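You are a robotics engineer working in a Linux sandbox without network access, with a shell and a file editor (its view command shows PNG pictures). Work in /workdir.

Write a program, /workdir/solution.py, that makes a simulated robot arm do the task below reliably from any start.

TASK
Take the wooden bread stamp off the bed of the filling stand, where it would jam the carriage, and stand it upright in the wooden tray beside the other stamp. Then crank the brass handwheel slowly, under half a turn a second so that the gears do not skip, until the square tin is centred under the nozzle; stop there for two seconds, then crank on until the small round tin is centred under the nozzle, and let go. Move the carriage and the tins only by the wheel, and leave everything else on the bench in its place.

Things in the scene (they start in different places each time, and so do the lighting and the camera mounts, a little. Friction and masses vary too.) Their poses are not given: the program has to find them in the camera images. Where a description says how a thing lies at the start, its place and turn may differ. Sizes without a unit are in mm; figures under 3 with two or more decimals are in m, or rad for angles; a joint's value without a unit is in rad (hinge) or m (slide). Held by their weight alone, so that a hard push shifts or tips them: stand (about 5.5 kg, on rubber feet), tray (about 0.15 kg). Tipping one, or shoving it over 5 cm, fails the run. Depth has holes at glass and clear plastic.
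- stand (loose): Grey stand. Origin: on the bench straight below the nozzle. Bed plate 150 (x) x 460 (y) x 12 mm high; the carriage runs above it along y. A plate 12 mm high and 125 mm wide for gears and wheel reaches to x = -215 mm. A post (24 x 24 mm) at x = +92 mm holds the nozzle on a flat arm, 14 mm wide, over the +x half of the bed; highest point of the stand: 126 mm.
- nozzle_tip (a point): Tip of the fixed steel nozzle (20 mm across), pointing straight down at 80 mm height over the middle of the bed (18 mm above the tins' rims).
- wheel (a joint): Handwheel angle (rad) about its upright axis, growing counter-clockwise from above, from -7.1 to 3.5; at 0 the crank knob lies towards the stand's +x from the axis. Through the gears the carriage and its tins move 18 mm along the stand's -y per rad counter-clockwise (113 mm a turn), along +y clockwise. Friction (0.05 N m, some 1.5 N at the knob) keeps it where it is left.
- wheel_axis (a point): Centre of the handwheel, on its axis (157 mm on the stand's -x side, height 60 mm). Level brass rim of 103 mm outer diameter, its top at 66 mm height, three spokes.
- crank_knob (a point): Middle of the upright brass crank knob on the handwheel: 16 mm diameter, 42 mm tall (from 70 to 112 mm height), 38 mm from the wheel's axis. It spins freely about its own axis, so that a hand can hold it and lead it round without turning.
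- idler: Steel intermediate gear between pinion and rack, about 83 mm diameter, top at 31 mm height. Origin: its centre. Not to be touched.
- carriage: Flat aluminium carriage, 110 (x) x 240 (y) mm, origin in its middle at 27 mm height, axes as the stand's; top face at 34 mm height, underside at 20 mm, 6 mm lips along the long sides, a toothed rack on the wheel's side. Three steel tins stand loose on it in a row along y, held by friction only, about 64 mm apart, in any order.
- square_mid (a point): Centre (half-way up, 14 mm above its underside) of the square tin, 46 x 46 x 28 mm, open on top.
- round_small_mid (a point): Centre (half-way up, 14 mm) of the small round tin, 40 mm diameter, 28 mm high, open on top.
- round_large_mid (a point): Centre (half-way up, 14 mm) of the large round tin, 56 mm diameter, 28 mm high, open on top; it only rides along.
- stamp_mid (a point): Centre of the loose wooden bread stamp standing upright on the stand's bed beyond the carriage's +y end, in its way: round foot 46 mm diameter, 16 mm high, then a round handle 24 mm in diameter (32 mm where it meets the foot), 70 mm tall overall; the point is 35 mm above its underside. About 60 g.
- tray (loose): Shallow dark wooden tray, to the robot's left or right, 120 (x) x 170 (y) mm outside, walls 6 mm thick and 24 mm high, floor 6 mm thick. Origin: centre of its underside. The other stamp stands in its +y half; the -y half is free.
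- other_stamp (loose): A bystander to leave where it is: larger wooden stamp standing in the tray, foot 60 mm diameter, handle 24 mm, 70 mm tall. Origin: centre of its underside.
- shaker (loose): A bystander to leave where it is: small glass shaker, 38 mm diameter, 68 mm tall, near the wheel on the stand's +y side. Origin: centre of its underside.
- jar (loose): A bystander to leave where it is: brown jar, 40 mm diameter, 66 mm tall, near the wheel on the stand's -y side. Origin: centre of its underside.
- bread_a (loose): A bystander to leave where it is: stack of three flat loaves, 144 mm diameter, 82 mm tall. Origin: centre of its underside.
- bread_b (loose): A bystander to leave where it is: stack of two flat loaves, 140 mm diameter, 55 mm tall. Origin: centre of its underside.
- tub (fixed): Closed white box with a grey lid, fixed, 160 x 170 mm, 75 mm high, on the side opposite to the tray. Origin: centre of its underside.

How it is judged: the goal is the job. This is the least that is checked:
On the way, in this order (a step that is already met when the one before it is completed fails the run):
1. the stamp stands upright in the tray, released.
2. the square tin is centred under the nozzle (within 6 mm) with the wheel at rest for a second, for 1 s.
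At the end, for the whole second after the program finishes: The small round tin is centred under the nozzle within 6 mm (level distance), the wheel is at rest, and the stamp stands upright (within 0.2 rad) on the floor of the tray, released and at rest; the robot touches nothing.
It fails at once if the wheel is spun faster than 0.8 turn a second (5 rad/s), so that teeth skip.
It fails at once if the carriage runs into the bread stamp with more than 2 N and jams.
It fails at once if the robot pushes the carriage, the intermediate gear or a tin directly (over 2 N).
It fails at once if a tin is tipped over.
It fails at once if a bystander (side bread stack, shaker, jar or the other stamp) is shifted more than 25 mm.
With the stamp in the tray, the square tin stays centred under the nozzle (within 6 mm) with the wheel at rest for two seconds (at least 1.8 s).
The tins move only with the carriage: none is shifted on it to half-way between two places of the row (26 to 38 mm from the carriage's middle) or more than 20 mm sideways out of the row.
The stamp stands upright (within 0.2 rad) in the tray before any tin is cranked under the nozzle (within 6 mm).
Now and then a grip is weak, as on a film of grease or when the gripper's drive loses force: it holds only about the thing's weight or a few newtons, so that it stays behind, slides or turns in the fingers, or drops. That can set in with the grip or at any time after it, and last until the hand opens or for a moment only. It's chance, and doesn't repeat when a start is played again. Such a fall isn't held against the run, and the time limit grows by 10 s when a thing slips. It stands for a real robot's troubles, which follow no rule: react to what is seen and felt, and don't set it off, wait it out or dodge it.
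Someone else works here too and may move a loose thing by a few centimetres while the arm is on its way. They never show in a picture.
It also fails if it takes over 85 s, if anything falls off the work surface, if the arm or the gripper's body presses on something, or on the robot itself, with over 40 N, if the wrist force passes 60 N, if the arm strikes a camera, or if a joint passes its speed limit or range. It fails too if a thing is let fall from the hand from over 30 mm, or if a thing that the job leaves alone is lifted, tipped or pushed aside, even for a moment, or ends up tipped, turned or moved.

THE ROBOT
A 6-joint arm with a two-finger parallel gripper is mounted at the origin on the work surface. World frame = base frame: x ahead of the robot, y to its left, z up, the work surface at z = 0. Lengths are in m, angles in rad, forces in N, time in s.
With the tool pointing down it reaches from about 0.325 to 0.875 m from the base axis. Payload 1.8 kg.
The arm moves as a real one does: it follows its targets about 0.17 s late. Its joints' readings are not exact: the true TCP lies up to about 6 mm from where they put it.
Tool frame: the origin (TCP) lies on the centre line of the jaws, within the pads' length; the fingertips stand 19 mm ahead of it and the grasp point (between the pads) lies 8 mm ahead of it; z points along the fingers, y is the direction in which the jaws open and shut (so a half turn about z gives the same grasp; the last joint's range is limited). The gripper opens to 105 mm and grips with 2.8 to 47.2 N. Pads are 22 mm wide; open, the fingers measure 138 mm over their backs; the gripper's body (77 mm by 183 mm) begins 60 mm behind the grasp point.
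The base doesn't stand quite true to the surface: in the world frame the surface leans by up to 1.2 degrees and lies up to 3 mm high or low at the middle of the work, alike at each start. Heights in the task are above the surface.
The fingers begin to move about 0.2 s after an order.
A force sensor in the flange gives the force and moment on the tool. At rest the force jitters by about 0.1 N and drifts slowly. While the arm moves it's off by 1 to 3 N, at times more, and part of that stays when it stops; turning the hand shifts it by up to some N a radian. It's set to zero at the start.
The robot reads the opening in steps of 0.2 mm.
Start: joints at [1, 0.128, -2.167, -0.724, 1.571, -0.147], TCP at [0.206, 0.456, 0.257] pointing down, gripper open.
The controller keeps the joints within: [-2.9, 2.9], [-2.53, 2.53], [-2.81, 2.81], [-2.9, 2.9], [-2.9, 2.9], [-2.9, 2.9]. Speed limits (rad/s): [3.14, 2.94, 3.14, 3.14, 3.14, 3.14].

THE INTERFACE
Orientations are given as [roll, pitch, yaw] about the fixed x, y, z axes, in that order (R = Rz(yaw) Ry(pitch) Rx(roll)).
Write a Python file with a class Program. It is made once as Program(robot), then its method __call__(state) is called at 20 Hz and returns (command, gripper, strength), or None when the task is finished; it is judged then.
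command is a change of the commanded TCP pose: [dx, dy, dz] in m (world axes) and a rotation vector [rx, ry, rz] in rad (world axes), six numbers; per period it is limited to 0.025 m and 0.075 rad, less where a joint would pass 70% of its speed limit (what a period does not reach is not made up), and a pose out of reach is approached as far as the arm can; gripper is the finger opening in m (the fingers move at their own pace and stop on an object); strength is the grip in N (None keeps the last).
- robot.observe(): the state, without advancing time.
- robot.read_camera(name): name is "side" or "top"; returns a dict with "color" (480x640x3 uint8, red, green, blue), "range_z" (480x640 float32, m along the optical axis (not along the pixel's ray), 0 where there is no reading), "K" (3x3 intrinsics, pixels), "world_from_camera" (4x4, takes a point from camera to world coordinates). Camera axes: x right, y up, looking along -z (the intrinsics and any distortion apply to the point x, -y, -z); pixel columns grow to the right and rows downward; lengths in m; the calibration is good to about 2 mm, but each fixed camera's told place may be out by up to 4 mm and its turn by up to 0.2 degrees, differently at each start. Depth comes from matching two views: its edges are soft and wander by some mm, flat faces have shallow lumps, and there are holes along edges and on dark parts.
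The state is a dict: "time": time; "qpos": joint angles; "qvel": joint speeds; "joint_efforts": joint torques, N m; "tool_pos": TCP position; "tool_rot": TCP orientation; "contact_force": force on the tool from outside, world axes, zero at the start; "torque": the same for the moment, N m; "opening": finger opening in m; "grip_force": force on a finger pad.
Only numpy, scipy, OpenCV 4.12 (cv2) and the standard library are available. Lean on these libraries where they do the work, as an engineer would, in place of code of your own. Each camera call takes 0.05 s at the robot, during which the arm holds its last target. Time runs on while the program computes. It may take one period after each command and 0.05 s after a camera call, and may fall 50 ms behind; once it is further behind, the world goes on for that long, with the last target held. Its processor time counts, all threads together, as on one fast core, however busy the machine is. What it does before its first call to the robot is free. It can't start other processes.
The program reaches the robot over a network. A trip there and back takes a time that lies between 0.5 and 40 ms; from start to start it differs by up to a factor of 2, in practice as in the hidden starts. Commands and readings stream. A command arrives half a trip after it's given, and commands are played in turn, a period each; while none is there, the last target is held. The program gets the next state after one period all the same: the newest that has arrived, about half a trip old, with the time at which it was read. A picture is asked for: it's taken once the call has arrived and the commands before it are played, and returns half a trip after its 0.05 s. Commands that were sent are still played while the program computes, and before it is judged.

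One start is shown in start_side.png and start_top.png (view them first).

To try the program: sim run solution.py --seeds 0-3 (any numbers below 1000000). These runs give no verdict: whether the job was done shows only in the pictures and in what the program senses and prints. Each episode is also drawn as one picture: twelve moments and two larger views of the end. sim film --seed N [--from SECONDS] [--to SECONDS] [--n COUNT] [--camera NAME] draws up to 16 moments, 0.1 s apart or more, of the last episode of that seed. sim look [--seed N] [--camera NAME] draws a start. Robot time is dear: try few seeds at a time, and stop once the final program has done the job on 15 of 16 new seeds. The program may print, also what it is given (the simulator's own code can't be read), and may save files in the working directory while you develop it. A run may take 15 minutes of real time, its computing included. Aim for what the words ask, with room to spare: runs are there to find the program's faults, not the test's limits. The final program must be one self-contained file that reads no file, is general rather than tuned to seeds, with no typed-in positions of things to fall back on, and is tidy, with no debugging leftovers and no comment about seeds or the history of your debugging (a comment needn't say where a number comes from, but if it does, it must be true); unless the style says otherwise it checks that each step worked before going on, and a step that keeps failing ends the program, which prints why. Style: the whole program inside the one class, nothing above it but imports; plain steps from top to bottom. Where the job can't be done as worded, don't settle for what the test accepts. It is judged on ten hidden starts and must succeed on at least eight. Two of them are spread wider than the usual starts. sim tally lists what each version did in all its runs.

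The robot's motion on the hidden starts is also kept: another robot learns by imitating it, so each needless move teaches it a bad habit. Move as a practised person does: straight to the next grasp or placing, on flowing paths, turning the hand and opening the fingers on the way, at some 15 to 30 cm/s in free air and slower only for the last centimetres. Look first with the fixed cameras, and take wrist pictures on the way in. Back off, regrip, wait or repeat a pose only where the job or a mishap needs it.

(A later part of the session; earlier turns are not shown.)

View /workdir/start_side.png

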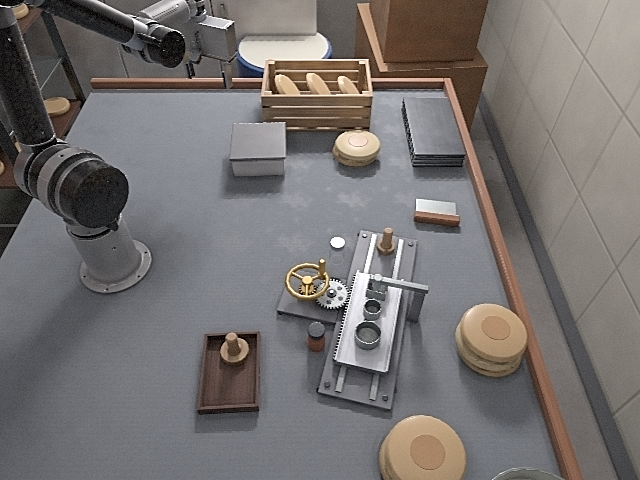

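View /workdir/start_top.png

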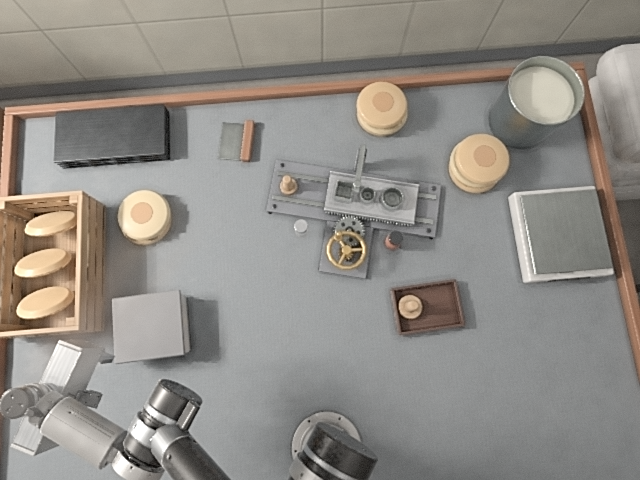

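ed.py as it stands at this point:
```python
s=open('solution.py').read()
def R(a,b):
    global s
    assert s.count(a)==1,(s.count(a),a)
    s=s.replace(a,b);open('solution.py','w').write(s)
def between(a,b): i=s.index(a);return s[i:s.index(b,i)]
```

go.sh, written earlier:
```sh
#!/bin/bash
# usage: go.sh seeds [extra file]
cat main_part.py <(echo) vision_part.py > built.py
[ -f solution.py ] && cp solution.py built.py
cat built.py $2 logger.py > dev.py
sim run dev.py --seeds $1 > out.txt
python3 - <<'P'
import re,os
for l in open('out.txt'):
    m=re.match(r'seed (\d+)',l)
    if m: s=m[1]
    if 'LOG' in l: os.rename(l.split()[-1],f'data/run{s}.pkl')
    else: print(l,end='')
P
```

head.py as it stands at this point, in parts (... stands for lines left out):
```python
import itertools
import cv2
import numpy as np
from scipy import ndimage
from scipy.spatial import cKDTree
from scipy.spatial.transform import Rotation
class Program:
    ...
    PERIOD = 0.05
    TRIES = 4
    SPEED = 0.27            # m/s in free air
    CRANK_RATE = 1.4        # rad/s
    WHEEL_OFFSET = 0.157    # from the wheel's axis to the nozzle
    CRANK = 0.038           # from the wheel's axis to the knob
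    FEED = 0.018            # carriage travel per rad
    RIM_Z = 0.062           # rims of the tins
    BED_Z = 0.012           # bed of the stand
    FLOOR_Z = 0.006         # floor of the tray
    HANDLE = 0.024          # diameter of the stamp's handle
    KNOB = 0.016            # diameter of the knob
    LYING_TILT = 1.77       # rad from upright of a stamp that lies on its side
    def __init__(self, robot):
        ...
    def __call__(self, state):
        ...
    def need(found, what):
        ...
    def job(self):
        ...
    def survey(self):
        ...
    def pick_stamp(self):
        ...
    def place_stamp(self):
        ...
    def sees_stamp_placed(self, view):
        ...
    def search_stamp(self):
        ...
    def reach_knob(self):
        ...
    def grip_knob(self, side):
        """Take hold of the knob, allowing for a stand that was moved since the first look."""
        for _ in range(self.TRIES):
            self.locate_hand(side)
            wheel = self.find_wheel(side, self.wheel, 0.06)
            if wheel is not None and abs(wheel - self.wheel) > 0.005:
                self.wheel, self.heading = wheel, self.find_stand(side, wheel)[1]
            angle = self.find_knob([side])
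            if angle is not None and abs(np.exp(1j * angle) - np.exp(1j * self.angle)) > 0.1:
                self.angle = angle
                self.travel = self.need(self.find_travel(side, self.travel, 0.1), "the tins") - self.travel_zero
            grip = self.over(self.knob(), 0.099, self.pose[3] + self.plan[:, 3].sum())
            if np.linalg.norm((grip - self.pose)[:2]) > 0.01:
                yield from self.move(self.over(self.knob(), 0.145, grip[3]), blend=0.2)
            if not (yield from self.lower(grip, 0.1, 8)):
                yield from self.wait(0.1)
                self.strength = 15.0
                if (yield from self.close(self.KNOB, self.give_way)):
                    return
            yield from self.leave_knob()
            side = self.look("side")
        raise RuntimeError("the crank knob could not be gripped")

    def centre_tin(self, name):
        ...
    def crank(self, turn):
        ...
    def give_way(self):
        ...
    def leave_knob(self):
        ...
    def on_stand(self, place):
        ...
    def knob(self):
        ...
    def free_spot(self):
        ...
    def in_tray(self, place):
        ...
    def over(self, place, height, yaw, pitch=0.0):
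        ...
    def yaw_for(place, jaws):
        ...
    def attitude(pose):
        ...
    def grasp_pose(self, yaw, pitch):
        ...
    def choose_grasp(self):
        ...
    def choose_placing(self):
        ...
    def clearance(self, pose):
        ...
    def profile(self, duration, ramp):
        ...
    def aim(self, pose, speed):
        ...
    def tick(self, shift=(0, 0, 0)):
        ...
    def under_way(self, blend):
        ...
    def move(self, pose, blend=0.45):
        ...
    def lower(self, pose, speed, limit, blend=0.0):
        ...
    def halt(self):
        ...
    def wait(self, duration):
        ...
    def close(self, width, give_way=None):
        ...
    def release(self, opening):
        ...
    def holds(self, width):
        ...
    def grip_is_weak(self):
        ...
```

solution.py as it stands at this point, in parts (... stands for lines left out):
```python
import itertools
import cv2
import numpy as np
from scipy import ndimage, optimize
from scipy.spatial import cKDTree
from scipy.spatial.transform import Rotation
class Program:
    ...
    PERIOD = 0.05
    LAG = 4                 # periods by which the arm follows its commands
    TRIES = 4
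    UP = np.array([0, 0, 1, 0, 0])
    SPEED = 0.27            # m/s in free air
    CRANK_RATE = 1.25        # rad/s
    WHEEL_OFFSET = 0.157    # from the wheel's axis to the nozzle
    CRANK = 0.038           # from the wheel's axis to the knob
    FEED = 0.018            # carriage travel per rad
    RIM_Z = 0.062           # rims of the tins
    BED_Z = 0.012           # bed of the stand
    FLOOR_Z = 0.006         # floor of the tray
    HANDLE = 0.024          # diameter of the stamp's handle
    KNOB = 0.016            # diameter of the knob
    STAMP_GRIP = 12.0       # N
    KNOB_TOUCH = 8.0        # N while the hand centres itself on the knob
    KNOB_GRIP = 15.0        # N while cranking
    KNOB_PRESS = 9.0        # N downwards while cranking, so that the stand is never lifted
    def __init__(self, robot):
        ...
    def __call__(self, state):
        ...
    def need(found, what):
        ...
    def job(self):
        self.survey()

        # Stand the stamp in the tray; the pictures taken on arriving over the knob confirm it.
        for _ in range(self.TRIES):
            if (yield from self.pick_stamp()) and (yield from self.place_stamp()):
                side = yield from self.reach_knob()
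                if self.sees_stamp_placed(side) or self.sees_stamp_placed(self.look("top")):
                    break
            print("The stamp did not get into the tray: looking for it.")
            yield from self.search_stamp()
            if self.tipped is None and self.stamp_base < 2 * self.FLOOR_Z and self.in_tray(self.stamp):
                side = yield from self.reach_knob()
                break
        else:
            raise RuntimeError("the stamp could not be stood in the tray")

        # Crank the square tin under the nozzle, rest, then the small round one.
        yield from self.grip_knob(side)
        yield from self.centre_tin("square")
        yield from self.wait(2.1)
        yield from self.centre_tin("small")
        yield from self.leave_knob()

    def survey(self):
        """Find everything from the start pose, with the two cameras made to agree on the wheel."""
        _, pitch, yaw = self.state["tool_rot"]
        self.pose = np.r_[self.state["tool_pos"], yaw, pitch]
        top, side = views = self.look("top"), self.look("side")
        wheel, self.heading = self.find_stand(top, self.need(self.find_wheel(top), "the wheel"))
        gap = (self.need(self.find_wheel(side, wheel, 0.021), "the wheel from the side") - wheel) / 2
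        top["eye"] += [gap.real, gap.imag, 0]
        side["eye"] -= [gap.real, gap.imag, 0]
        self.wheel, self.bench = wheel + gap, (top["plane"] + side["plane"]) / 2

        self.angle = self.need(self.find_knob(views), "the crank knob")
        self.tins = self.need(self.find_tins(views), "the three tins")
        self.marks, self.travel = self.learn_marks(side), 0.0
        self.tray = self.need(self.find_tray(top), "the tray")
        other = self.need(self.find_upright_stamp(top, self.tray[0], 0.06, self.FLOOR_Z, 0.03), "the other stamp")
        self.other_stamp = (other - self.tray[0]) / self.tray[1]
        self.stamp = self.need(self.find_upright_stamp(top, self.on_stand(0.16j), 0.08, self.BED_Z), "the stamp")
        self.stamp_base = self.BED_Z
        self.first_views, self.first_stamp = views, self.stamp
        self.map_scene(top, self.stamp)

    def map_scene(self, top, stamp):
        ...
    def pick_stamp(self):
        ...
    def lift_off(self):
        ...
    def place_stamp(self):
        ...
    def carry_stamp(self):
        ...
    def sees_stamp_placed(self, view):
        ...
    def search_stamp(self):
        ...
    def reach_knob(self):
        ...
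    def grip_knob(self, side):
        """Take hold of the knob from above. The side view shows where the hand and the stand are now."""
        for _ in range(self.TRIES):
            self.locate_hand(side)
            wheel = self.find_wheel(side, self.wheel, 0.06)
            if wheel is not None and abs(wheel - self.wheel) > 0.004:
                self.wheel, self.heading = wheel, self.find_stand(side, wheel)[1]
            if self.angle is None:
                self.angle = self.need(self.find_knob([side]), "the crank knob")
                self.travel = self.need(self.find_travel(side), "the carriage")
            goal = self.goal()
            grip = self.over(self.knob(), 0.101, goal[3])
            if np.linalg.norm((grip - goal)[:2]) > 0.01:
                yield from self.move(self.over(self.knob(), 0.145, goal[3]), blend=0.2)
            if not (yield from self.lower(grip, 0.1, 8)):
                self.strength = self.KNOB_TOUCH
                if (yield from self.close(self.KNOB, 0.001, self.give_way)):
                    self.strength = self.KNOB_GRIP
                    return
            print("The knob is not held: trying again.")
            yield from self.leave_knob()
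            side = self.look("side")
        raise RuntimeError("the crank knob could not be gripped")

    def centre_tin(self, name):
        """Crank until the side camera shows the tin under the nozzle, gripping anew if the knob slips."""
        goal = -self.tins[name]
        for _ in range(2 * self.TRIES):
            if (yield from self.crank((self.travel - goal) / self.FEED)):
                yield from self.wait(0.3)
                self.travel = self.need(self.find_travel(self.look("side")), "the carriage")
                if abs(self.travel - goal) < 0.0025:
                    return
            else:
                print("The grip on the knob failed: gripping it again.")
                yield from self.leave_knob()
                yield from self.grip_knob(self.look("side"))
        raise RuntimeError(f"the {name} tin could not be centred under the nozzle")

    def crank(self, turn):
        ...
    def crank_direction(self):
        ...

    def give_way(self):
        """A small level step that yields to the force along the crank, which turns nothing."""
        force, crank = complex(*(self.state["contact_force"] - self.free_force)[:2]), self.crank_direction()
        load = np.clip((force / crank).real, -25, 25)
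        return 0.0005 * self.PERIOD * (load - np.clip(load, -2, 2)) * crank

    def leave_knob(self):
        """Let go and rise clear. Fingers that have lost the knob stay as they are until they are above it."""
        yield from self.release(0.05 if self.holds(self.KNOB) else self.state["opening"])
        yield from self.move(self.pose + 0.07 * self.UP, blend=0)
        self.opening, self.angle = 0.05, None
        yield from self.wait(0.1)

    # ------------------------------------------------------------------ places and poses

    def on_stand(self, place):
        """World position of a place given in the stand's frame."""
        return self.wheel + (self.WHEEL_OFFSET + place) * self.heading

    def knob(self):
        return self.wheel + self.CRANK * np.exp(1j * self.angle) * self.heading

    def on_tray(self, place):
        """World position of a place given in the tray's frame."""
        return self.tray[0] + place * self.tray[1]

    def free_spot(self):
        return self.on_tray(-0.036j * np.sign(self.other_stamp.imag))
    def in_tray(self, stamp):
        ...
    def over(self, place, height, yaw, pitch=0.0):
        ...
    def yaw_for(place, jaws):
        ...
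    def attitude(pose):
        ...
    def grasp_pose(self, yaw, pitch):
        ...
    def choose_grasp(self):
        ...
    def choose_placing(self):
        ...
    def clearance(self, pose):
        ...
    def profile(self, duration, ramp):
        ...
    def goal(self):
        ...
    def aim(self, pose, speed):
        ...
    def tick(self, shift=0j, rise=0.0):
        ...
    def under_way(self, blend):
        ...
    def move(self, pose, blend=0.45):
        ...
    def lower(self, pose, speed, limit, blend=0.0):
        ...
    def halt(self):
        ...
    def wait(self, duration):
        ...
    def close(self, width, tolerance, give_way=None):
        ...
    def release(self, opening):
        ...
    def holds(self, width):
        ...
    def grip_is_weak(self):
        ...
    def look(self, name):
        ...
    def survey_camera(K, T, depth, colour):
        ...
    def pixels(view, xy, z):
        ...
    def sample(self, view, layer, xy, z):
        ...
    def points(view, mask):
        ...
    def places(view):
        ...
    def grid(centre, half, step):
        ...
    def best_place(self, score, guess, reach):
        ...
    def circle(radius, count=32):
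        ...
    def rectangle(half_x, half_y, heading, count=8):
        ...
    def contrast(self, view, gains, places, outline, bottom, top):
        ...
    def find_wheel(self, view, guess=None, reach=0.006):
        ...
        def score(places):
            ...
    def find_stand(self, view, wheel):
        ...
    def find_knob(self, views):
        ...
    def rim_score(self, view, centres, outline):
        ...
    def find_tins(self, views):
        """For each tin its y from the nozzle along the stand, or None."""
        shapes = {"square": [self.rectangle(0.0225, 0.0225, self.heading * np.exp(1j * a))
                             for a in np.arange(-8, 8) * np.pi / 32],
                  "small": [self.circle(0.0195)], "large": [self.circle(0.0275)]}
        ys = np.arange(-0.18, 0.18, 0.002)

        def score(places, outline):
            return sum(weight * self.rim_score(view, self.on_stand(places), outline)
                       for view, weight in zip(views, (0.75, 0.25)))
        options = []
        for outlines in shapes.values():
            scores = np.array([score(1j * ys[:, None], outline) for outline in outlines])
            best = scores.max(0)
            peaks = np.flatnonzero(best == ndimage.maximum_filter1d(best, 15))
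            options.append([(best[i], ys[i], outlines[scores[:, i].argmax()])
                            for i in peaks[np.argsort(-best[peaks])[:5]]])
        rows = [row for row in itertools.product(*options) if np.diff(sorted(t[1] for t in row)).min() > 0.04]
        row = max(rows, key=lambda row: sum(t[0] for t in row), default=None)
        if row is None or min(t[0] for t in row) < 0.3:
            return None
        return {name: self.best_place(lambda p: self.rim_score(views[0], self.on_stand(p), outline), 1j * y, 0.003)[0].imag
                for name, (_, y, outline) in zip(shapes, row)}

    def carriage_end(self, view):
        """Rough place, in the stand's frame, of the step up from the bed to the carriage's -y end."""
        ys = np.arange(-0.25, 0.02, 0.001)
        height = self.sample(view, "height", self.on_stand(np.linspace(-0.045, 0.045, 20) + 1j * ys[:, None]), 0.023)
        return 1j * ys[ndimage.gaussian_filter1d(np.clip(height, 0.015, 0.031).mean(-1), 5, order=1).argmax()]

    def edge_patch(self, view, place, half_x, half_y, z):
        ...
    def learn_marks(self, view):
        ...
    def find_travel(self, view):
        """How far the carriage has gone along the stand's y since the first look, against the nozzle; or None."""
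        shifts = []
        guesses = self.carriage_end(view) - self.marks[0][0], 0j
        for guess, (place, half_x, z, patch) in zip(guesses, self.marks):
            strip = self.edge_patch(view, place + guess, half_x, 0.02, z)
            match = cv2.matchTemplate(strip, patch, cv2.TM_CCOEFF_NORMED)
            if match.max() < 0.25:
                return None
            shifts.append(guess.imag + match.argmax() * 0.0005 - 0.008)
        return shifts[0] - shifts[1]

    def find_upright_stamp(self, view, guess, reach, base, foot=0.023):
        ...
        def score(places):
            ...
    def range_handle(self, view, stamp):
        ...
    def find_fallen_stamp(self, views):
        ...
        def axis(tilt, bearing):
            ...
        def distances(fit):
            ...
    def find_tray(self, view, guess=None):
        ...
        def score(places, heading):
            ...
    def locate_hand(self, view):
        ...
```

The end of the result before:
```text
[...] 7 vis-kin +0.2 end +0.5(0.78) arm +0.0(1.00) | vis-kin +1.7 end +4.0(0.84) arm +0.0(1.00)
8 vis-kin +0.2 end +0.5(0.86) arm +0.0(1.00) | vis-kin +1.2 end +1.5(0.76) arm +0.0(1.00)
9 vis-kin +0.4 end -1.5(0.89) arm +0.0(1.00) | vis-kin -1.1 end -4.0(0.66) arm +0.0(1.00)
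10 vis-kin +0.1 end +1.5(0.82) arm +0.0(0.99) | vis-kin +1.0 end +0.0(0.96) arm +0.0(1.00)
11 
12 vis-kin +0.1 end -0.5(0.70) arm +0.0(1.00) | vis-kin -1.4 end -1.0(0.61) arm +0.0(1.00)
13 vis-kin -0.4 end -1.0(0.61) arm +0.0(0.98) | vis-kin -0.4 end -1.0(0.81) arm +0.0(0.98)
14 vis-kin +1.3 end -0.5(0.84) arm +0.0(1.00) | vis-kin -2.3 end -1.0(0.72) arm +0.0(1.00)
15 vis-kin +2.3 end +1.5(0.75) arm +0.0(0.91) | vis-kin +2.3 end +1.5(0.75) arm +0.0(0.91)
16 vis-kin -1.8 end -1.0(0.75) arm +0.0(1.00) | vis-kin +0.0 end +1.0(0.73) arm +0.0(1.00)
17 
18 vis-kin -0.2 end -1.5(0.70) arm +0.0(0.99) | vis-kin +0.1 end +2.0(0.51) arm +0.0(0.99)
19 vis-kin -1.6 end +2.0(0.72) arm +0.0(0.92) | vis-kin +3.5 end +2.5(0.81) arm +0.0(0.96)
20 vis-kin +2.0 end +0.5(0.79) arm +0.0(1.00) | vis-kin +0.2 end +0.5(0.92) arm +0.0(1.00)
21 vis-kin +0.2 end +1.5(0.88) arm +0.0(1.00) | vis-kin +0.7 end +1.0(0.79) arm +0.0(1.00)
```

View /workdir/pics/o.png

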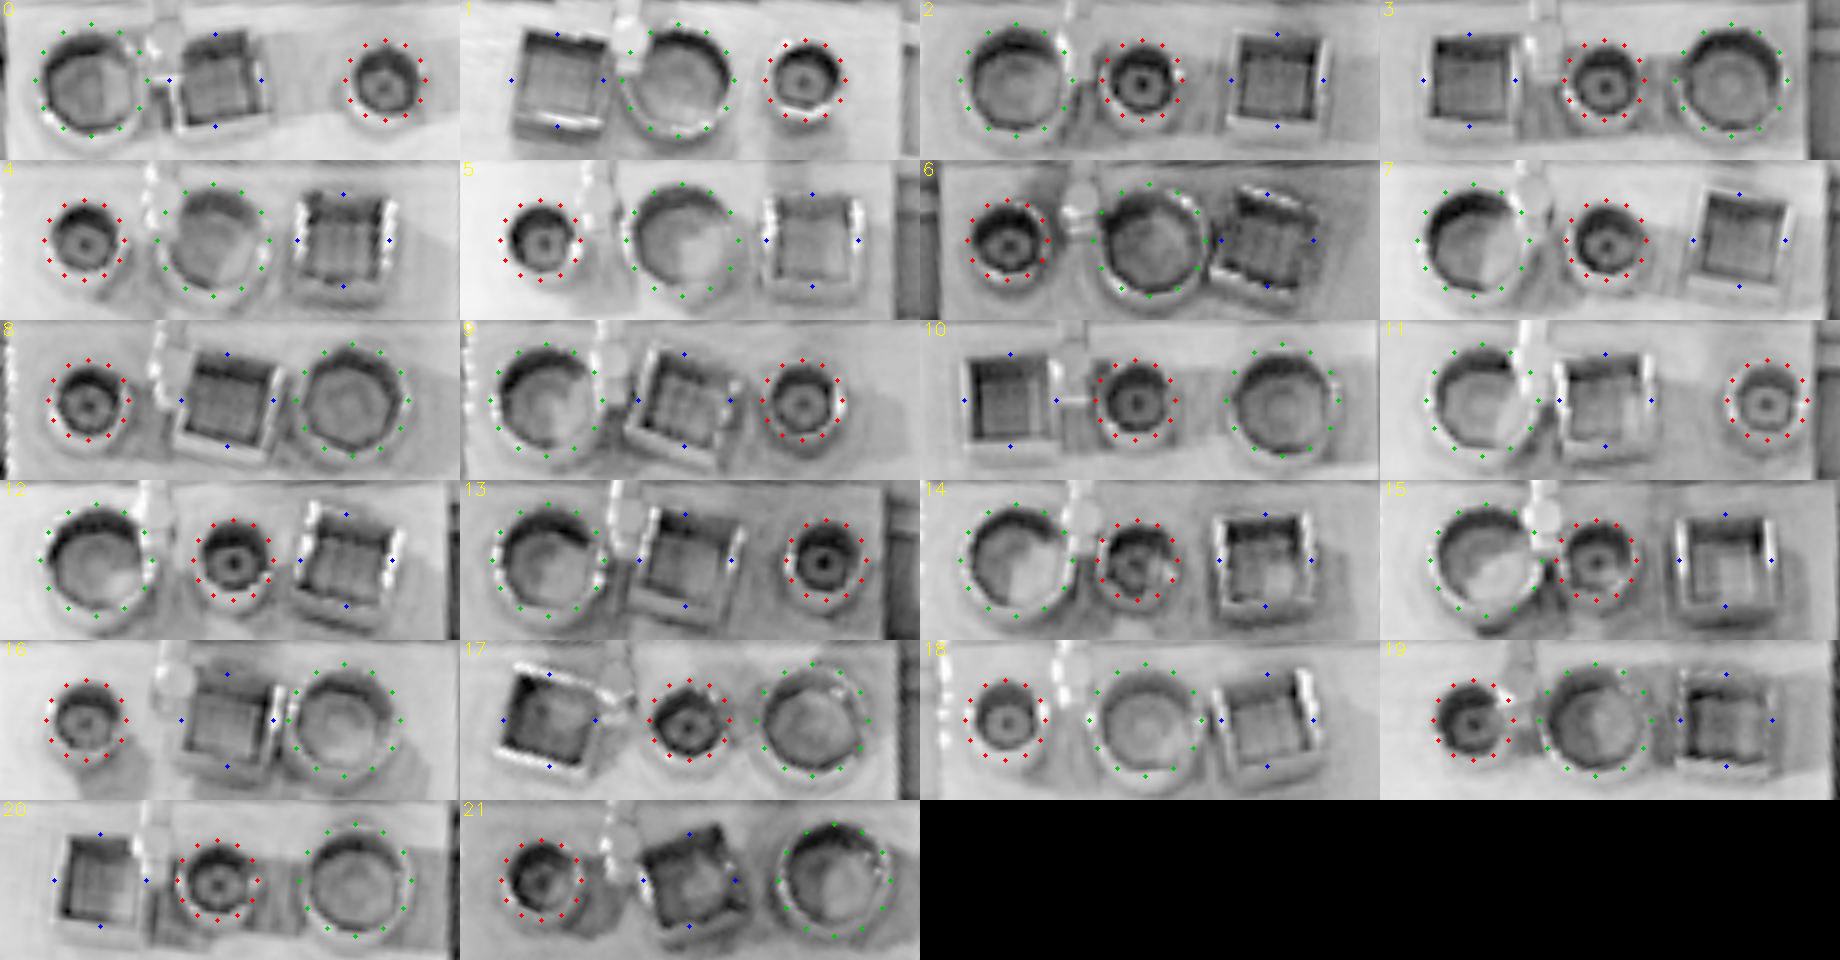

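```bash
cd /workdir; python3 - <<'E'
import ed
from ed import R,between
R('half_x, 0.02, z)','half_x, 0.022, z)');R('* 0.0005 - 0.008)','* 0.0005 - 0.01)')
R('abs(wheel - self.wheel) > 0.004','abs(wheel - self.wheel) > 0.005')
R(between('        # Crank the square','    def survey('),'''        # Crank the square tin under the nozzle and rest there.
        yield from self.grip_knob(side)
        yield from self.centre_tin("square")
        print(f"The square tin stands {self.off_centre('square') * 1000:.1f} mm from the nozzle.")
        yield from self.wait(2.0)

        # Crank the small round tin under the nozzle, let go, and see that it stayed there.
        for _ in range(self.TRIES):
            yield from self.centre_tin("small")
            side = yield from self.leave_knob()
            if self.off_centre("small") < 0.0035:
                print(f"The small round tin stands {self.off_centre('small') * 1000:.1f} mm from the nozzle.")
                return
            yield from self.grip_knob(side)
        raise RuntimeError("the small tin does not stay under the nozzle")

''')
R('''                yield from self.leave_knob()
                yield from self.grip_knob(self.look("side"))''','''                side = yield from self.leave_knob()
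                yield from self.grip_knob(side)''')
R('''            yield from self.leave_knob()
            side = self.look("side")
''','''            side = yield from self.leave_knob()
''')
R('''                self.travel = self.need(self.find_travel(side), "the carriage")
''','')
R(between('    def leave_knob','    # ------------------------------------------------------------------ places'),'''    def leave_knob(self):
        """Let go, rise clear and see where the carriage is; returns that side view."""
        # Fingers that have lost the knob could push it, so they open only once they are above it.
        yield from self.release(0.05 if self.holds(self.KNOB) else self.state["opening"])
        yield from self.move(self.pose + 0.07 * self.UP, blend=0)
        self.opening, self.angle = 0.05, None
        yield from self.wait(0.1)
        side = self.look("side")
        self.travel = self.need(self.find_travel(side), "the carriage")
        return side

''')
R("        goal = -self.tins[name]\n","")
R("(self.travel - goal) / self.FEED","(self.tins[name] + self.travel) / self.FEED")
R("abs(self.travel - goal) < 0.0025","self.off_centre(name) < 0.0025")
R("    def on_tray(","""    def off_centre(self, tin):
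        return abs(self.tins[tin] + self.travel)

    def on_tray(""")
R(between('        self.tray = self.need(self.find_tray(top)','        self.stamp_base = self.BED_Z'),'''        self.tray = self.need(self.find_tray(top) or self.find_tray(side), "the tray")
        other = self.need(self.find_upright_stamp(top, self.tray[0], 0.06, self.FLOOR_Z, 0.03)
                          or self.find_upright_stamp(side, self.tray[0], 0.06, self.FLOOR_Z, 0.03), "the other stamp")
        self.other_stamp = (other - self.tray[0]) / self.tray[1]
        bed_end = self.on_stand(0.16j)
        self.stamp = self.need(self.find_upright_stamp(top, bed_end, 0.08, self.BED_Z)
                               or self.find_upright_stamp(side, bed_end, 0.08, self.BED_Z), "the stamp")
''')
R(between('        return {name: self.best_place','    def carriage_end'),'''        tins = {}
        for name, (_, y, outline) in zip(shapes, row):
            place, _ = self.best_place(lambda p: self.rim_score(views[0], self.on_stand(p), outline), 1j * y, 0.003)
            tins[name] = place.imag
        return tins

''')
E
awk 'length>120{print FILENAME": "FNR}' solution.py; cat solution.py
python3 - <<'E'
s=open('check.py').read()
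a=s.index("        o = {");s=s[:a]+'''        o = s.best_place(lambda p: s.rim_score(top, s.on_stand(p), s.circle(.0195)), 0j, .009)[0]
        print('\\nCHECK small', np.round(o * 1e3, 1), 'stand moved', np.round((s.wheel - w0) * 1e3, 1))
'''
open('check.py','w').write(s);open('both.py','w').write(open('moved.py').read()+s.replace('_P0','_P1'))
E
./go.sh 19 check.py; ./go.sh 13 both.py
```

```text
solution.py: 639
import itertools

import cv2
import numpy as np
from scipy import ndimage, optimize
from scipy.spatial import cKDTree
from scipy.spatial.transform import Rotation


class Program:
    """Puts the bread stamp in the tray, then cranks the square and the small tin under the nozzle.

    Level places and directions are complex numbers x + iy, and heights count from the bench.
    A pose of the hand is [x, y, z, yaw, pitch] in the robot's frame; at pitch 0 it points down.
    """

    PERIOD = 0.05
    LAG = 4                 # periods by which the arm follows its commands
    TRIES = 4
    UP = np.array([0, 0, 1, 0, 0])
    SPEED = 0.27            # m/s in free air
    CRANK_RATE = 1.25        # rad/s
    WHEEL_OFFSET = 0.157    # from the wheel's axis to the nozzle
    CRANK = 0.038           # from the wheel's axis to the knob
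    FEED = 0.018            # carriage travel per rad
    RIM_Z = 0.062           # rims of the tins
    BED_Z = 0.012           # bed of the stand
    FLOOR_Z = 0.006         # floor of the tray
    HANDLE = 0.024          # diameter of the stamp's handle
    KNOB = 0.016            # diameter of the knob
    STAMP_GRIP = 12.0       # N
    KNOB_TOUCH = 8.0        # N while the hand centres itself on the knob
    KNOB_GRIP = 15.0        # N while cranking
    KNOB_PRESS = 9.0        # N downwards while cranking, so that the stand is never lifted

    def __init__(self, robot):
        cv2.setNumThreads(1)
        self.robot = robot
        self.cameras = {}
        self.hand_error = 0j            # where the cameras see the hand, less where its joints put it
        self.plan = np.zeros((0, 5))    # changes of pose still to be sent, one for each period
        self.tipped = None              # for a tipped stamp: its tilt, its handle's direction and height
        self.opening, self.strength = 0.105, self.STAMP_GRIP
        self.steps = self.job()

    def __call__(self, state):
        self.state = state
        try:
            return next(self.steps, None)
        except RuntimeError as reason:
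            print(f"Stopped: {reason}.")
            return None

    @staticmethod
    def need(found, what):
        if found is None:
            raise RuntimeError(f"cannot find {what}")
        return found

    # ------------------------------------------------------------------ the job

    def job(self):
        self.survey()

        # Stand the stamp in the tray; the pictures taken on arriving over the knob confirm it.
        for _ in range(self.TRIES):
            if (yield from self.pick_stamp()) and (yield from self.place_stamp()):
                side = yield from self.reach_knob()
                if self.sees_stamp_placed(side) or self.sees_stamp_placed(self.look("top")):
                    break
            print("The stamp did not get into the tray: looking for it.")
            yield from self.search_stamp()
            if self.tipped is None and self.stamp_base < 2 * self.FLOOR_Z and self.in_tray(self.stamp):
                side = yield from self.reach_knob()
                break
        else:
            raise RuntimeError("the stamp could not be stood in the tray")

        # Crank the square tin under the nozzle and rest there.
        yield from self.grip_knob(side)
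        yield from self.centre_tin("square")
        print(f"The square tin stands {self.off_centre('square') * 1000:.1f} mm from the nozzle.")
        yield from self.wait(2.0)

        # Crank the small round tin under the nozzle, let go, and see that it stayed there.
        for _ in range(self.TRIES):
            yield from self.centre_tin("small")
            side = yield from self.leave_knob()
            if self.off_centre("small") < 0.0035:
                print(f"The small round tin stands {self.off_centre('small') * 1000:.1f} mm from the nozzle.")
                return
            yield from self.grip_knob(side)
        raise RuntimeError("the small tin does not stay under the nozzle")

    def survey(self):
        """Find everything from the start pose, with the two cameras made to agree on the wheel."""
        _, pitch, yaw = self.state["tool_rot"]
        self.pose = np.r_[self.state["tool_pos"], yaw, pitch]
        top, side = views = self.look("top"), self.look("side")
        wheel, self.heading = self.find_stand(top, self.need(self.find_wheel(top), "the wheel"))
        gap = (self.need(self.find_wheel(side, wheel, 0.021), "the wheel from the side") - wheel) / 2
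        top["eye"] += [gap.real, gap.imag, 0]
        side["eye"] -= [gap.real, gap.imag, 0]
        self.wheel, self.bench = wheel + gap, (top["plane"] + side["plane"]) / 2

        self.angle = self.need(self.find_knob(views), "the crank knob")
        self.tins = self.need(self.find_tins(views), "the three tins")
        self.marks, self.travel = self.learn_marks(side), 0.0
        self.tray = self.need(self.find_tray(top) or self.find_tray(side), "the tray")
        other = self.need(self.find_upright_stamp(top, self.tray[0], 0.06, self.FLOOR_Z, 0.03)
                          or self.find_upright_stamp(side, self.tray[0], 0.06, self.FLOOR_Z, 0.03), "the other stamp")
        self.other_stamp = (other - self.tray[0]) / self.tray[1]
        bed_end = self.on_stand(0.16j)
        self.stamp = self.need(self.find_upright_stamp(top, bed_end, 0.08, self.BED_Z)
                               or self.find_upright_stamp(side, bed_end, 0.08, self.BED_Z), "the stamp")
        self.stamp_base = self.BED_Z
        self.first_views, self.first_stamp = views, self.stamp
        self.map_scene(top, self.stamp)

    def map_scene(self, top, stamp):
        """Keep the points of all that stands on the bench, but for the arm and the stamp."""
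        xy = self.places(top)
        arm = ndimage.maximum_filter(top["height"] > 0.2, 11)
        stamp = ndimage.maximum_filter((abs(xy - stamp) < 0.042) & (top["wood"] > 0.45)
                                       & (abs(xy - self.on_tray(self.other_stamp)) > 0.034), 7)
        scene = self.points(top, ~arm & ~stamp & (top["depth"] > 0.1) & (top["height"] > 0.01))
        self.scene = cKDTree(scene, balanced_tree=False, compact_nodes=False)

    def pick_stamp(self):
        """Go to the stamp, look at it again on the way down and grip its handle. True if it is held."""
        self.opening, self.strength = 0.06, self.STAMP_GRIP
        yaw, self.grasp_pitch = self.choose_grasp()
        yield from self.move(self.over(self.stamp, 0.16, yaw, self.grasp_pitch))
        if self.tipped is None:
            yield from self.move(self.over(self.stamp, self.stamp_base + 0.108, yaw), blend=0.25)
            side = self.look("side")
            self.locate_hand(side)
            seen = self.find_upright_stamp(side, self.stamp, 0.075, self.stamp_base)
            if seen is None:
                return False
            seen = self.range_handle(side, seen)
            if abs(seen - self.stamp) > 0.009:
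                self.stamp = seen
                yield from self.move(self.over(seen, self.stamp_base + 0.108, yaw), blend=0.2)
            else:
                self.stamp = (self.stamp + seen) / 2
            if (yield from self.lower(self.grasp_pose(yaw, 0), 0.11, 8)):
                return False
        else:
            self.opening, grasp = 0.042, self.grasp_pose(yaw, self.grasp_pitch)
            if (yield from self.lower(grasp + 0.035 * self.UP, 0.11, 8)):
                return False
            yield from self.lower(grasp, 0.025, 5)
        for _ in range(self.TRIES):
            if (yield from self.close(self.HANDLE, 0.006)) and (yield from self.lift_off()):
                return True
            if abs(self.state["opening"] - self.HANDLE) > 0.004:
                break
            print("The grip on the stamp is weak: gripping it again.")
            yield from self.release(0.05)
        return False

    def lift_off(self):
        """Start the lift that clears all on the way to the tray. Called off if the grip fades at once."""
        way = np.linspace(self.stamp, self.free_spot(), 30)
        distance = cKDTree(np.c_[way.real, way.imag]).query(self.scene.data[:, :2], distance_upper_bound=0.07)[0]
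        self.carry_z = self.scene.data[np.isfinite(distance), 2].max(initial=0.08) + 0.02
        grasp = self.pose
        self.aim(grasp + (self.carry_z - self.stamp_base) * self.UP, self.SPEED)
        while self.pose[2] < grasp[2] + 0.005:
            yield self.tick()
            if self.grip_is_weak():
                self.plan = self.plan[:0]
                yield self.tick(rise=grasp[2] - self.pose[2])
                return False
        return True

    def place_stamp(self):
        """Set the stamp down in the tray and rise clear of it. False, stopping at once, if it slips out."""
        for command in self.carry_stamp():
            yield command
            if not self.holds(self.HANDLE):
                self.halt()
                return False
        self.stamp, self.stamp_base = self.free_spot(), self.FLOOR_Z
        yield from self.release(0.05)
        yield from self.move(self.pose + 0.08 * self.UP)
        return True

    def carry_stamp(self):
        """Over to the tray's free half, another look at the tray, and down until the floor is felt."""
        target = self.choose_placing()
        yield from self.move(self.goal())
        yield from self.move(target + (self.carry_z - self.FLOOR_Z) * self.UP)
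        yield from self.move(target + 0.08 * self.UP, blend=0.25)
        tray = self.find_tray(self.look("side"), self.tray) or self.find_tray(self.look("top"), self.tray)
        if abs(self.need(tray, "the tray")[0] - self.tray[0]) > 0.008 or abs(tray[1] - self.tray[1]) > 0.15:
            self.tray = tray
            target = self.choose_placing()
            yield from self.move(target + 0.08 * self.UP, blend=0.25)
        if not (yield from self.lower(target + 0.005 * self.UP, 0.15, 5, blend=0.3)):
            yield from self.lower(target - 0.02 * self.UP, 0.012, 2.5)

    def sees_stamp_placed(self, view):
        stamp = self.find_upright_stamp(view, self.stamp, 0.021, self.FLOOR_Z)
        return stamp is not None and self.in_tray(stamp)

    def search_stamp(self):
        """Find the stamp after a mishap: under the hand if it stayed on the bed, else with the arm aside."""
        hand = complex(*self.goal()[:2]) + self.hand_error
        if self.holds(self.HANDLE):
            yield from self.release(0.05)
        clear = self.over(hand, 0.14, *self.goal()[3:])
        yield from self.move(clear if clear[2] > self.goal()[2] else self.goal(), blend=0)
        self.opening = 0.06
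        stamp = self.find_upright_stamp(self.look("side"), self.first_stamp, 0.06, self.BED_Z)
        if stamp is not None:
            self.stamp, self.stamp_base, self.tipped = stamp, self.BED_Z, None
            return
        bearing = np.angle(hand) + (0.75 if np.angle(hand) < 0.25 else -0.75)
        yield from self.move(self.over(hand, 0.19, *self.pose[3:]))
        yield from self.move(self.over(0.42 * np.exp(1j * bearing), 0.25, bearing + 1.0), blend=0)
        found = None
        for _ in range(12):
            yield from self.wait(0.25)
            views = self.look("top"), self.look("side")
            self.tray = self.find_tray(views[0], self.tray) or self.tray
            last, found = found, self.find_fallen_stamp(views)
            if found and last and np.linalg.norm(found[0] - last[0]) < 0.003:
                break
        else:
            raise RuntimeError("the stamp is nowhere seen at rest")
        middle, axis = found
        handle = middle + 0.015 * axis
        self.stamp = complex(*handle[:2])
        self.stamp_base = middle[2] - 0.027 * axis[2] - 0.008 * abs(axis[2]) - 0.023 * np.hypot(*axis[:2])
        self.tipped = None if axis[2] > 0.97 else (np.arccos(axis[2]), complex(*axis[:2]), handle[2])
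        self.map_scene(views[0], complex(*middle[:2]))

    def reach_knob(self):
        """Bring the open hand over the knob; returns the side view taken on arriving."""
        self.opening = 0.05
        knob = self.knob()
        yaw = self.yaw_for(knob, self.heading)
        yield from self.move(self.over(knob, 0.17, yaw))
        yield from self.move(self.over(knob, 0.145, yaw), blend=0.2)
        return self.look("side")

    def grip_knob(self, side):
        """Take hold of the knob from above. The side view shows where the hand and the stand are now."""
        for _ in range(self.TRIES):
            self.locate_hand(side)
            wheel = self.find_wheel(side, self.wheel, 0.06)
            if wheel is not None and abs(wheel - self.wheel) > 0.005:
                self.wheel, self.heading = wheel, self.find_stand(side, wheel)[1]
            if self.angle is None:
                self.angle = self.need(self.find_knob([side]), "the crank knob")
            goal = self.goal()
            grip = self.over(self.knob(), 0.101, goal[3])
            if np.linalg.norm((grip - goal)[:2]) > 0.01:
                yield from self.move(self.over(self.knob(), 0.145, goal[3]), blend=0.2)
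            if not (yield from self.lower(grip, 0.1, 8)):
                self.strength = self.KNOB_TOUCH
                if (yield from self.close(self.KNOB, 0.001, self.give_way)):
                    self.strength = self.KNOB_GRIP
                    return
            print("The knob is not held: trying again.")
            side = yield from self.leave_knob()
        raise RuntimeError("the crank knob could not be gripped")

    def centre_tin(self, name):
        """Crank until the side camera shows the tin under the nozzle, gripping anew if the knob slips."""
        for _ in range(2 * self.TRIES):
            if (yield from self.crank((self.tins[name] + self.travel) / self.FEED)):
                yield from self.wait(0.3)
                self.travel = self.need(self.find_travel(self.look("side")), "the carriage")
                if self.off_centre(name) < 0.0025:
                    return
            else:
                print("The grip on the knob failed: gripping it again.")
                side = yield from self.leave_knob()
                yield from self.grip_knob(side)
        raise RuntimeError(f"the {name} tin could not be centred under the nozzle")

    def crank(self, turn):
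        """Lead the knob round until the hand has really gone through the angle. False if the grip fails."""
        sense, left = np.sign(turn), abs(turn)
        steps, weak = [0.0], 0
        lowest = self.over(self.wheel, 0.09, 0)[2]
        while (to_send := left - sum(steps[-self.LAG:])) > 0.005:
            if sum(steps) > abs(turn) + 0.6:
                raise RuntimeError("the wheel does not follow the hand")
            rate = min(self.CRANK_RATE, steps[-1] / self.PERIOD + 0.15, np.sqrt(4 * to_send))
            steps.append(rate * self.PERIOD)
            knob, crank = self.knob(), self.crank_direction()
            self.angle += sense * steps[-1]
            press = self.state["contact_force"][2] - self.free_force[2]
< truncated lines 299-612 >
...remap(view[layer], *outside, cv2.INTER_LINEAR))).mean(-1)
                   for layer, gain in gains.items())

    # ------------------------------------------------------------------ finding things

    def find_wheel(self, view, guess=None, reach=0.006):
        """Centre of the brass rim, or None."""
        if guess is None:
            area = self.grid(0.55, 0.45, 0.003)
            rim = (np.clip(self.sample(view, "brass", area, 0.06), 0, 1)
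                   * (abs(self.sample(view, "height", area, 0.06) - 0.06) < 0.02))
            r = abs(self.grid(0, 0.063, 0.003))
            on, off = abs(r - 0.046) < 0.004, (abs(r - 0.058) < 0.003) | (abs(r - 0.031) < 0.005)
            guess = area.flat[cv2.filter2D(rim, -1, on / on.sum() - off / off.sum()).argmax()]
        ring = self.circle(1, 60)[0]

        def score(places):
            inside, outside = (self.sample(view, "brass", places + r * ring, 0.06) for r in (0.047, 0.056))
            return np.tanh(2 * (inside - outside)).mean(-1)
        centre, quality = self.best_place(score, guess, reach)
        return centre if quality > 0.35 else None

    def find_stand(self, view, wheel):
        """The wheel's axis and the stand's +x direction, from the bed's outline and its four dark bolts."""
        x, y = np.mgrid[-0.1:0.1:0.008, -0.25:0.25:0.008].reshape(2, -1)
        bed = np.where((abs(x) < 0.075) & (abs(y) < 0.23), 1, -1)
        headings = np.exp(1j * np.arange(-1.6, 1.6, 0.02))
        height = self.sample(view, "height", wheel + np.outer(headings, x + self.WHEEL_OFFSET + 1j * y), self.BED_Z)
        headings = headings[(np.clip(height, 0, self.BED_Z) @ bed).argmax()] * np.exp(1j * np.arange(-0.04, 0.04, 0.002))
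        bolts = self.WHEEL_OFFSET + np.array([0.06 + 0.21j, 0.06 - 0.21j, -0.06 + 0.21j, -0.06 - 0.21j])
        wheels = self.grid(wheel, 0.004, 0.0005).ravel()
        rings = (np.outer(headings, bolts[:, None] + self.circle(r, 8)[0]) for r in (0.003, 0.008))
        head, around = (self.sample(view, "grey", wheels[:, None, None] + ring, 0.014) for ring in rings)
        score = (around - head).mean(-1)
        i, j = np.unravel_index(score.argmax(), score.shape)
        return wheels[i], headings[j]

    def find_knob(self, views):
        """Angle of the knob from the stand's +x, or None. It stands on one of the spokes."""
        angles, z = np.arange(-np.pi, np.pi, 0.02)[:, None], np.linspace(0.085, 0.108, 6)
        knobs = self.wheel + self.CRANK * np.exp(1j * angles) * self.heading
        score = sum(np.clip(self.sample(view, "brass", knobs, z), 0, 1)
                    * (abs(self.sample(view, "height", knobs, z) - z - 0.008) < 0.018) for view in views)
        score = ndimage.gaussian_filter1d(score.mean(-1), 5, mode="wrap")
        if score.max() < 0.3:
            return None
        angles = angles[score.argmax()] + np.arange(-0.4, 0.4, 0.005)[:, None]
        spokes = np.outer(self.circle(1, 3)[0], np.linspace(0.02, 0.036, 8)).ravel()
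        spokes = self.wheel + spokes * np.exp(1j * angles) * self.heading
        score = sum(self.sample(view, layer, spokes, 0.06).mean(-1) for view in views for layer in ("brass", "grey"))
        return angles[ndimage.gaussian_filter1d(score, 12).argmax(), 0]

    def rim_score(self, view, centres, outline):
        """How much a tin's rim shows at each centre: a ridge in height, and darker inside."""
        edge, normals = outline
        height = [self.sample(view, "height", centres + edge + d * normals, self.RIM_Z) for d in (-0.008, 0, 0.007)]
        grey = [self.sample(view, "grey", centres + edge + d * normals, self.RIM_Z) for d in (-0.003, 0)]
        clear = np.max(height, axis=0) < 0.072
        inner, rim, outer = np.clip((np.array(height) - 0.034) / 0.02, 0, 1)
        score = rim - 0.6 * inner - 0.4 * outer + np.tanh(4 * (grey[1] - grey[0]))
        return (score * clear).sum(-1) / (0.75 * clear.sum(-1) + 0.25 * len(edge))

    def find_tins(self, views):
        """For each tin its y from the nozzle along the stand, or None."""
        shapes = {"square": [self.rectangle(0.0225, 0.0225, self.heading * np.exp(1j * a))
                             for a in np.arange(-8, 8) * np.pi / 32],
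                  "small": [self.circle(0.0195)], "large": [self.circle(0.0275)]}
        ys = np.arange(-0.18, 0.18, 0.002)

        def score(places, outline):
            return sum(weight * self.rim_score(view, self.on_stand(places), outline)
                       for view, weight in zip(views, (0.75, 0.25)))
        options = []
        for outlines in shapes.values():
            scores = np.array([score(1j * ys[:, None], outline) for outline in outlines])
            best = scores.max(0)
            peaks = np.flatnonzero(best == ndimage.maximum_filter1d(best, 15))
            options.append([(best[i], ys[i], outlines[scores[:, i].argmax()])
                            for i in peaks[np.argsort(-best[peaks])[:5]]])
        rows = [row for row in itertools.product(*options) if np.diff(sorted(t[1] for t in row)).min() > 0.04]
        row = max(rows, key=lambda row: sum(t[0] for t in row), default=None)
        if row is None or min(t[0] for t in row) < 0.3:
            return None
        tins = {}
        for name, (_, y, outline) in zip(shapes, row):
            place, _ = self.best_place(lambda p: self.rim_score(views[0], self.on_stand(p), outline), 1j * y, 0.003)
            tins[name] = place.imag
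        return tins

    def carriage_end(self, view):
        """Rough place, in the stand's frame, of the step up from the bed to the carriage's -y end."""
        ys = np.arange(-0.25, 0.02, 0.001)
        height = self.sample(view, "height", self.on_stand(np.linspace(-0.045, 0.045, 20) + 1j * ys[:, None]), 0.023)
        return 1j * ys[ndimage.gaussian_filter1d(np.clip(height, 0.015, 0.031).mean(-1), 5, order=1).argmax()]

    def edge_patch(self, view, place, half_x, half_y, z):
        """The brightness slope along the stand's y over a level patch of the stand."""
        x, y = np.mgrid[-half_x:half_x:0.001, -half_y:half_y:0.0005]
        return np.diff(self.sample(view, "grey", self.on_stand(place + x + 1j * y), z))

    def learn_marks(self, view):
        """How the carriage's end and the nozzle's arm look before cranking: place, half width, height, patch."""
        marks = (self.carriage_end(view), 0.045, 0.034), (0.08 + 0j, 0.018, 0.126)
        return [(place, half_x, z, self.edge_patch(view, place, half_x, 0.012, z)) for place, half_x, z in marks]

    def find_travel(self, view):
        """How far the carriage has gone along the stand's y since the first look, against the nozzle; or None."""
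        shifts = []
        guesses = self.carriage_end(view) - self.marks[0][0], 0j
        for guess, (place, half_x, z, patch) in zip(guesses, self.marks):
            strip = self.edge_patch(view, place + guess, half_x, 0.022, z)
            match = cv2.matchTemplate(strip, patch, cv2.TM_CCOEFF_NORMED)
            if match.max() < 0.25:
                return None
            shifts.append(guess.imag + match.argmax() * 0.0005 - 0.01)
        return shifts[0] - shifts[1]

    def find_upright_stamp(self, view, guess, reach, base, foot=0.023):
        """Centre of a stamp that stands upright with its underside at the given height, or None."""
        cap, gains = self.circle(0.006, 6)[0], {"wood": 2}

        def score(places):
            top = abs(self.sample(view, "height", places + cap, base + 0.07) - base - 0.068) < 0.012
            return (self.contrast(view, gains, places, self.circle(foot, 24), base, base + 0.016)
                    + self.contrast(view, gains, places, self.circle(0.012, 16), base + 0.03, base + 0.07)
                    ) * (top.mean(-1) > 0.4)
        centre, quality = self.best_place(score, guess, reach)
        return centre if quality > 0.3 else None

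    def range_handle(self, view, stamp):
        """Correct an upright stamp's place along a slanting line of sight by the depth of its handle."""
        sight = stamp - complex(*view["eye"][:2])
        sight /= abs(sight)
        seen = self.points(view, abs(view["height"] - self.stamp_base - 0.048) < 0.012)[:, :2] @ [1, 1j]
        seen = (seen - stamp) / sight + 0.011
        front = seen.real[(abs(seen.real) < 0.02) & (abs(seen.imag) < 0.006)]
        return stamp + np.median(front) * sight if len(front) > 10 else stamp

    def find_fallen_stamp(self, views):
        """Middle and axis (foot to handle) of the stamp however it lies, fitted to newly seen wood; or None."""
        clouds = []
        for view, first in zip(views, self.first_views):
            xy = self.places(view)
            new = (view["height"] - first["height"] > 0.01) | (abs(xy - self.first_stamp) < 0.04)
            mask = (new & (view["wood"] > 0.45) & (abs(view["height"] - 0.072) < 0.058)
                    & (abs(xy - self.on_tray(self.other_stamp)) > 0.034))
            labels = ndimage.label(ndimage.binary_opening(mask, iterations=2))[0]
            sizes = np.bincount(labels.ravel())
            clouds.append([self.points(view, labels == i) for i in np.flatnonzero((sizes > 80) & (sizes < 900))])
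        if not clouds[0]:
            return None
        cloud = max(clouds[0], key=len)
        cloud = np.vstack([cloud] + [c for c in clouds[1] if np.linalg.norm(c.mean(0) - cloud.mean(0)) < 0.03])

        def axis(tilt, bearing):
            return np.array([np.sin(tilt) * np.cos(bearing), np.sin(tilt) * np.sin(bearing), np.cos(tilt)])

        def distances(fit):
            along = (cloud - fit[:3]) @ axis(*fit[3:])
            out = np.linalg.norm(cloud - fit[:3] - np.outer(along, axis(*fit[3:])), axis=1)
            parts = np.array([[abs(along + 0.027) - 0.008, out - 0.023],
                              [abs(along) - 0.035, out - np.interp(along, [-0.019, -0.005], [0.016, 0.012])]])
            return (np.linalg.norm(np.maximum(parts, 0), axis=1) + np.minimum(parts.max(1), 0)).min(0)
        best = min((optimize.least_squares(distances, [*(cloud.mean(0) - [0, 0, 0.008]), tilt, bearing], loss="soft_l1",
                                           f_scale=0.002, x_scale=[0.03, 0.03, 0.03, 1, 1], max_nfev=20)
                    for tilt in (0.5, 1.6) for bearing in range(6)), key=lambda result: result.cost)
        return (best.x[:3], axis(*best.x[3:])) if np.median(abs(best.fun)) < 0.003 else None

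    def find_tray(self, view, guess=None):
        """The tray's centre and its x direction, or None."""
        if guess is None:
            area = self.grid(0.45, 0.65, 0.005)
            low = (np.clip(5 * self.sample(view, "wood", area, 0.015), 0, 1)
                   * (self.sample(view, "height", area, 0.015) < 0.032))
            best = -np.inf
            for heading in np.exp(1j * np.arange(-8, 8) * np.pi / 16):
                cell = self.grid(0, 0.125, 0.005) / heading
                gap = np.maximum(abs(cell.real) - 0.06, abs(cell.imag) - 0.085)
                on, off = gap < 0, abs(gap - 0.012) < 0.008
                match = cv2.filter2D(low, -1, on / on.sum() - off / off.sum())
                if match.max() > best:
                    best, guess = match.max(), (area.flat[match.argmax()], heading)
        centre, heading = guess

        def score(places, heading):
            return self.contrast(view, {"wood": 8, "grey": -0.5, "height": 100}, places,
                                 self.rectangle(0.06, 0.085, heading), 0, 0.024)
        places = self.grid(centre, 0.056, 0.004).reshape(-1, 1)
        headings = heading * np.exp(1j * np.linspace(-0.3, 0.3, 7))
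        scores = np.array([score(places, heading) for heading in headings])
        centre, heading = places[scores.max(0).argmax()], headings[scores.max(1).argmax()]
        centre, quality, heading = max(((*self.best_place(lambda p: score(p, h), centre[0], 0), h)
                                        for h in heading * np.exp(1j * np.linspace(-0.05, 0.05, 5))),
                                       key=lambda fit: fit[1])
        return (centre, heading) if quality > 0.6 else None

    def locate_hand(self, view):
        """Update the hand's error from the gripper's flat body: its near face and its two ends."""
        x, y, z = view["hand"] + Rotation.from_euler("xyz", view["hand_rot"]).apply([0, 0, -0.115])
        hand, z = complex(x, y), z - self.bench @ [x, y, 1]
        jaws = np.exp(1j * (view["hand_rot"][2] - np.pi / 2))
        seen = (self.points(view, abs(view["height"] - z) < 0.025)[:, :2] @ [1, 1j] - hand) / jaws + 0.022j
        face = seen.imag[(abs(seen.real) < 0.07) & (abs(seen.imag) < 0.015)]
        if len(face) > 200 and jaws.real > 0.5:
            errors = (np.arange(-0.012, 0.012, 0.0005)[:, None] + 1j * np.median(face)) * jaws
            score = self.contrast(view, {"height": 6}, hand + errors, self.rectangle(0.0915, 0.022, jaws),
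                                  z - 0.045, z + 0.042)
            self.hand_error = errors[score.argmax(), 0] + 0.0015 * jaws    # the fit reads a little short
seed 19: ran (29.43 s, 0.24 s of it while the program computed)
  peaks (forces smoothed over 0.04 s; joint_speed as a share of its limit): {'wrist_N': 31.55, 'joint_speed': 0.29}
  printed:
    [0.0 wheel (474.5 121.0)] [0.0 wheel (473.0 116.5)] [0.0 knob -0.4166] [0.0 tins {'square': '-0.0930', 'small': '0.0335', 'large': '-0.0275'}] [0.0 tray (354.5 328.0) (1000.0 0.0)] [0.0 upright_stamp (343.5 367.5)] [0.0 upright_stamp (656.9 221.4)] [2.6 locate_hand (1.2 0.5)] [2.6 upright_stamp (655.4 218.9)] [6.0 tray (355.0 326.0) (998.8 -50.0)] [9.5 upright_stamp None] [9.5 upright_stamp (357.5 294.0)] [9.5 locate_hand (-0.1 1.9)] [9.5 wheel (475.2 117.8)] [15.8 travel 0.0930] The square tin stands 0.0 mm from the nozzle.
    [24.1 travel -0.0320] [25.4 travel -0.0320] The small round tin stands 1.5 mm from the nozzle.
    [28.0 wheel (474.0 120.5)] 
    CHECK small 0.5j stand moved (-0.2+0.3j)
    
seed 19 drawn, picture: /workdir/pics/film_45_19.png
1 run
seed 13: ran (28.87 s, 0.24 s of it while the program computed)
  peaks (forces smoothed over 0.04 s; joint_speed as a share of its limit): {'wrist_N': 31.23, 'joint_speed': 0.29}
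  printed:
    [0.0 wheel (512.0 -52.5)] [0.0 wheel (506.5 -53.0)] [0.0 knob -0.8566] [0.0 tins {'square': '-0.0325', 'small': '-0.1030', 'large': '0.0360'}] [0.0 tray (321.0 -380.0) (957.5 288.5)] [0.0 upright_stamp (311.0 -340.0)] [0.0 upright_stamp (678.3 110.9)] [3.0 locate_hand (0.9 -5.0)] [3.0 upright_stamp (674.7 112.4)] [8.4 tray (318.7 -380.9) (957.5 288.5)] [12.7 upright_stamp (326.0 -412.8)] [12.7 locate_hand (0.5 -2.6)] [12.7 wheel (508.5 -52.7)] [17.0 travel 0.0315] The square tin stands 1.0 mm from the nozzle.
    [22.9 travel 0.1025] [24.1 travel 0.1025] The small round tin stands 0.5 mm from the nozzle.
    [27.5 wheel (510.5 -52.0)] 
    CHECK small (2.5-0.5j) stand moved (-1+0.7j)
    
seed 13 drawn, picture: /workdir/pics/film_46_13.png
1 run
```

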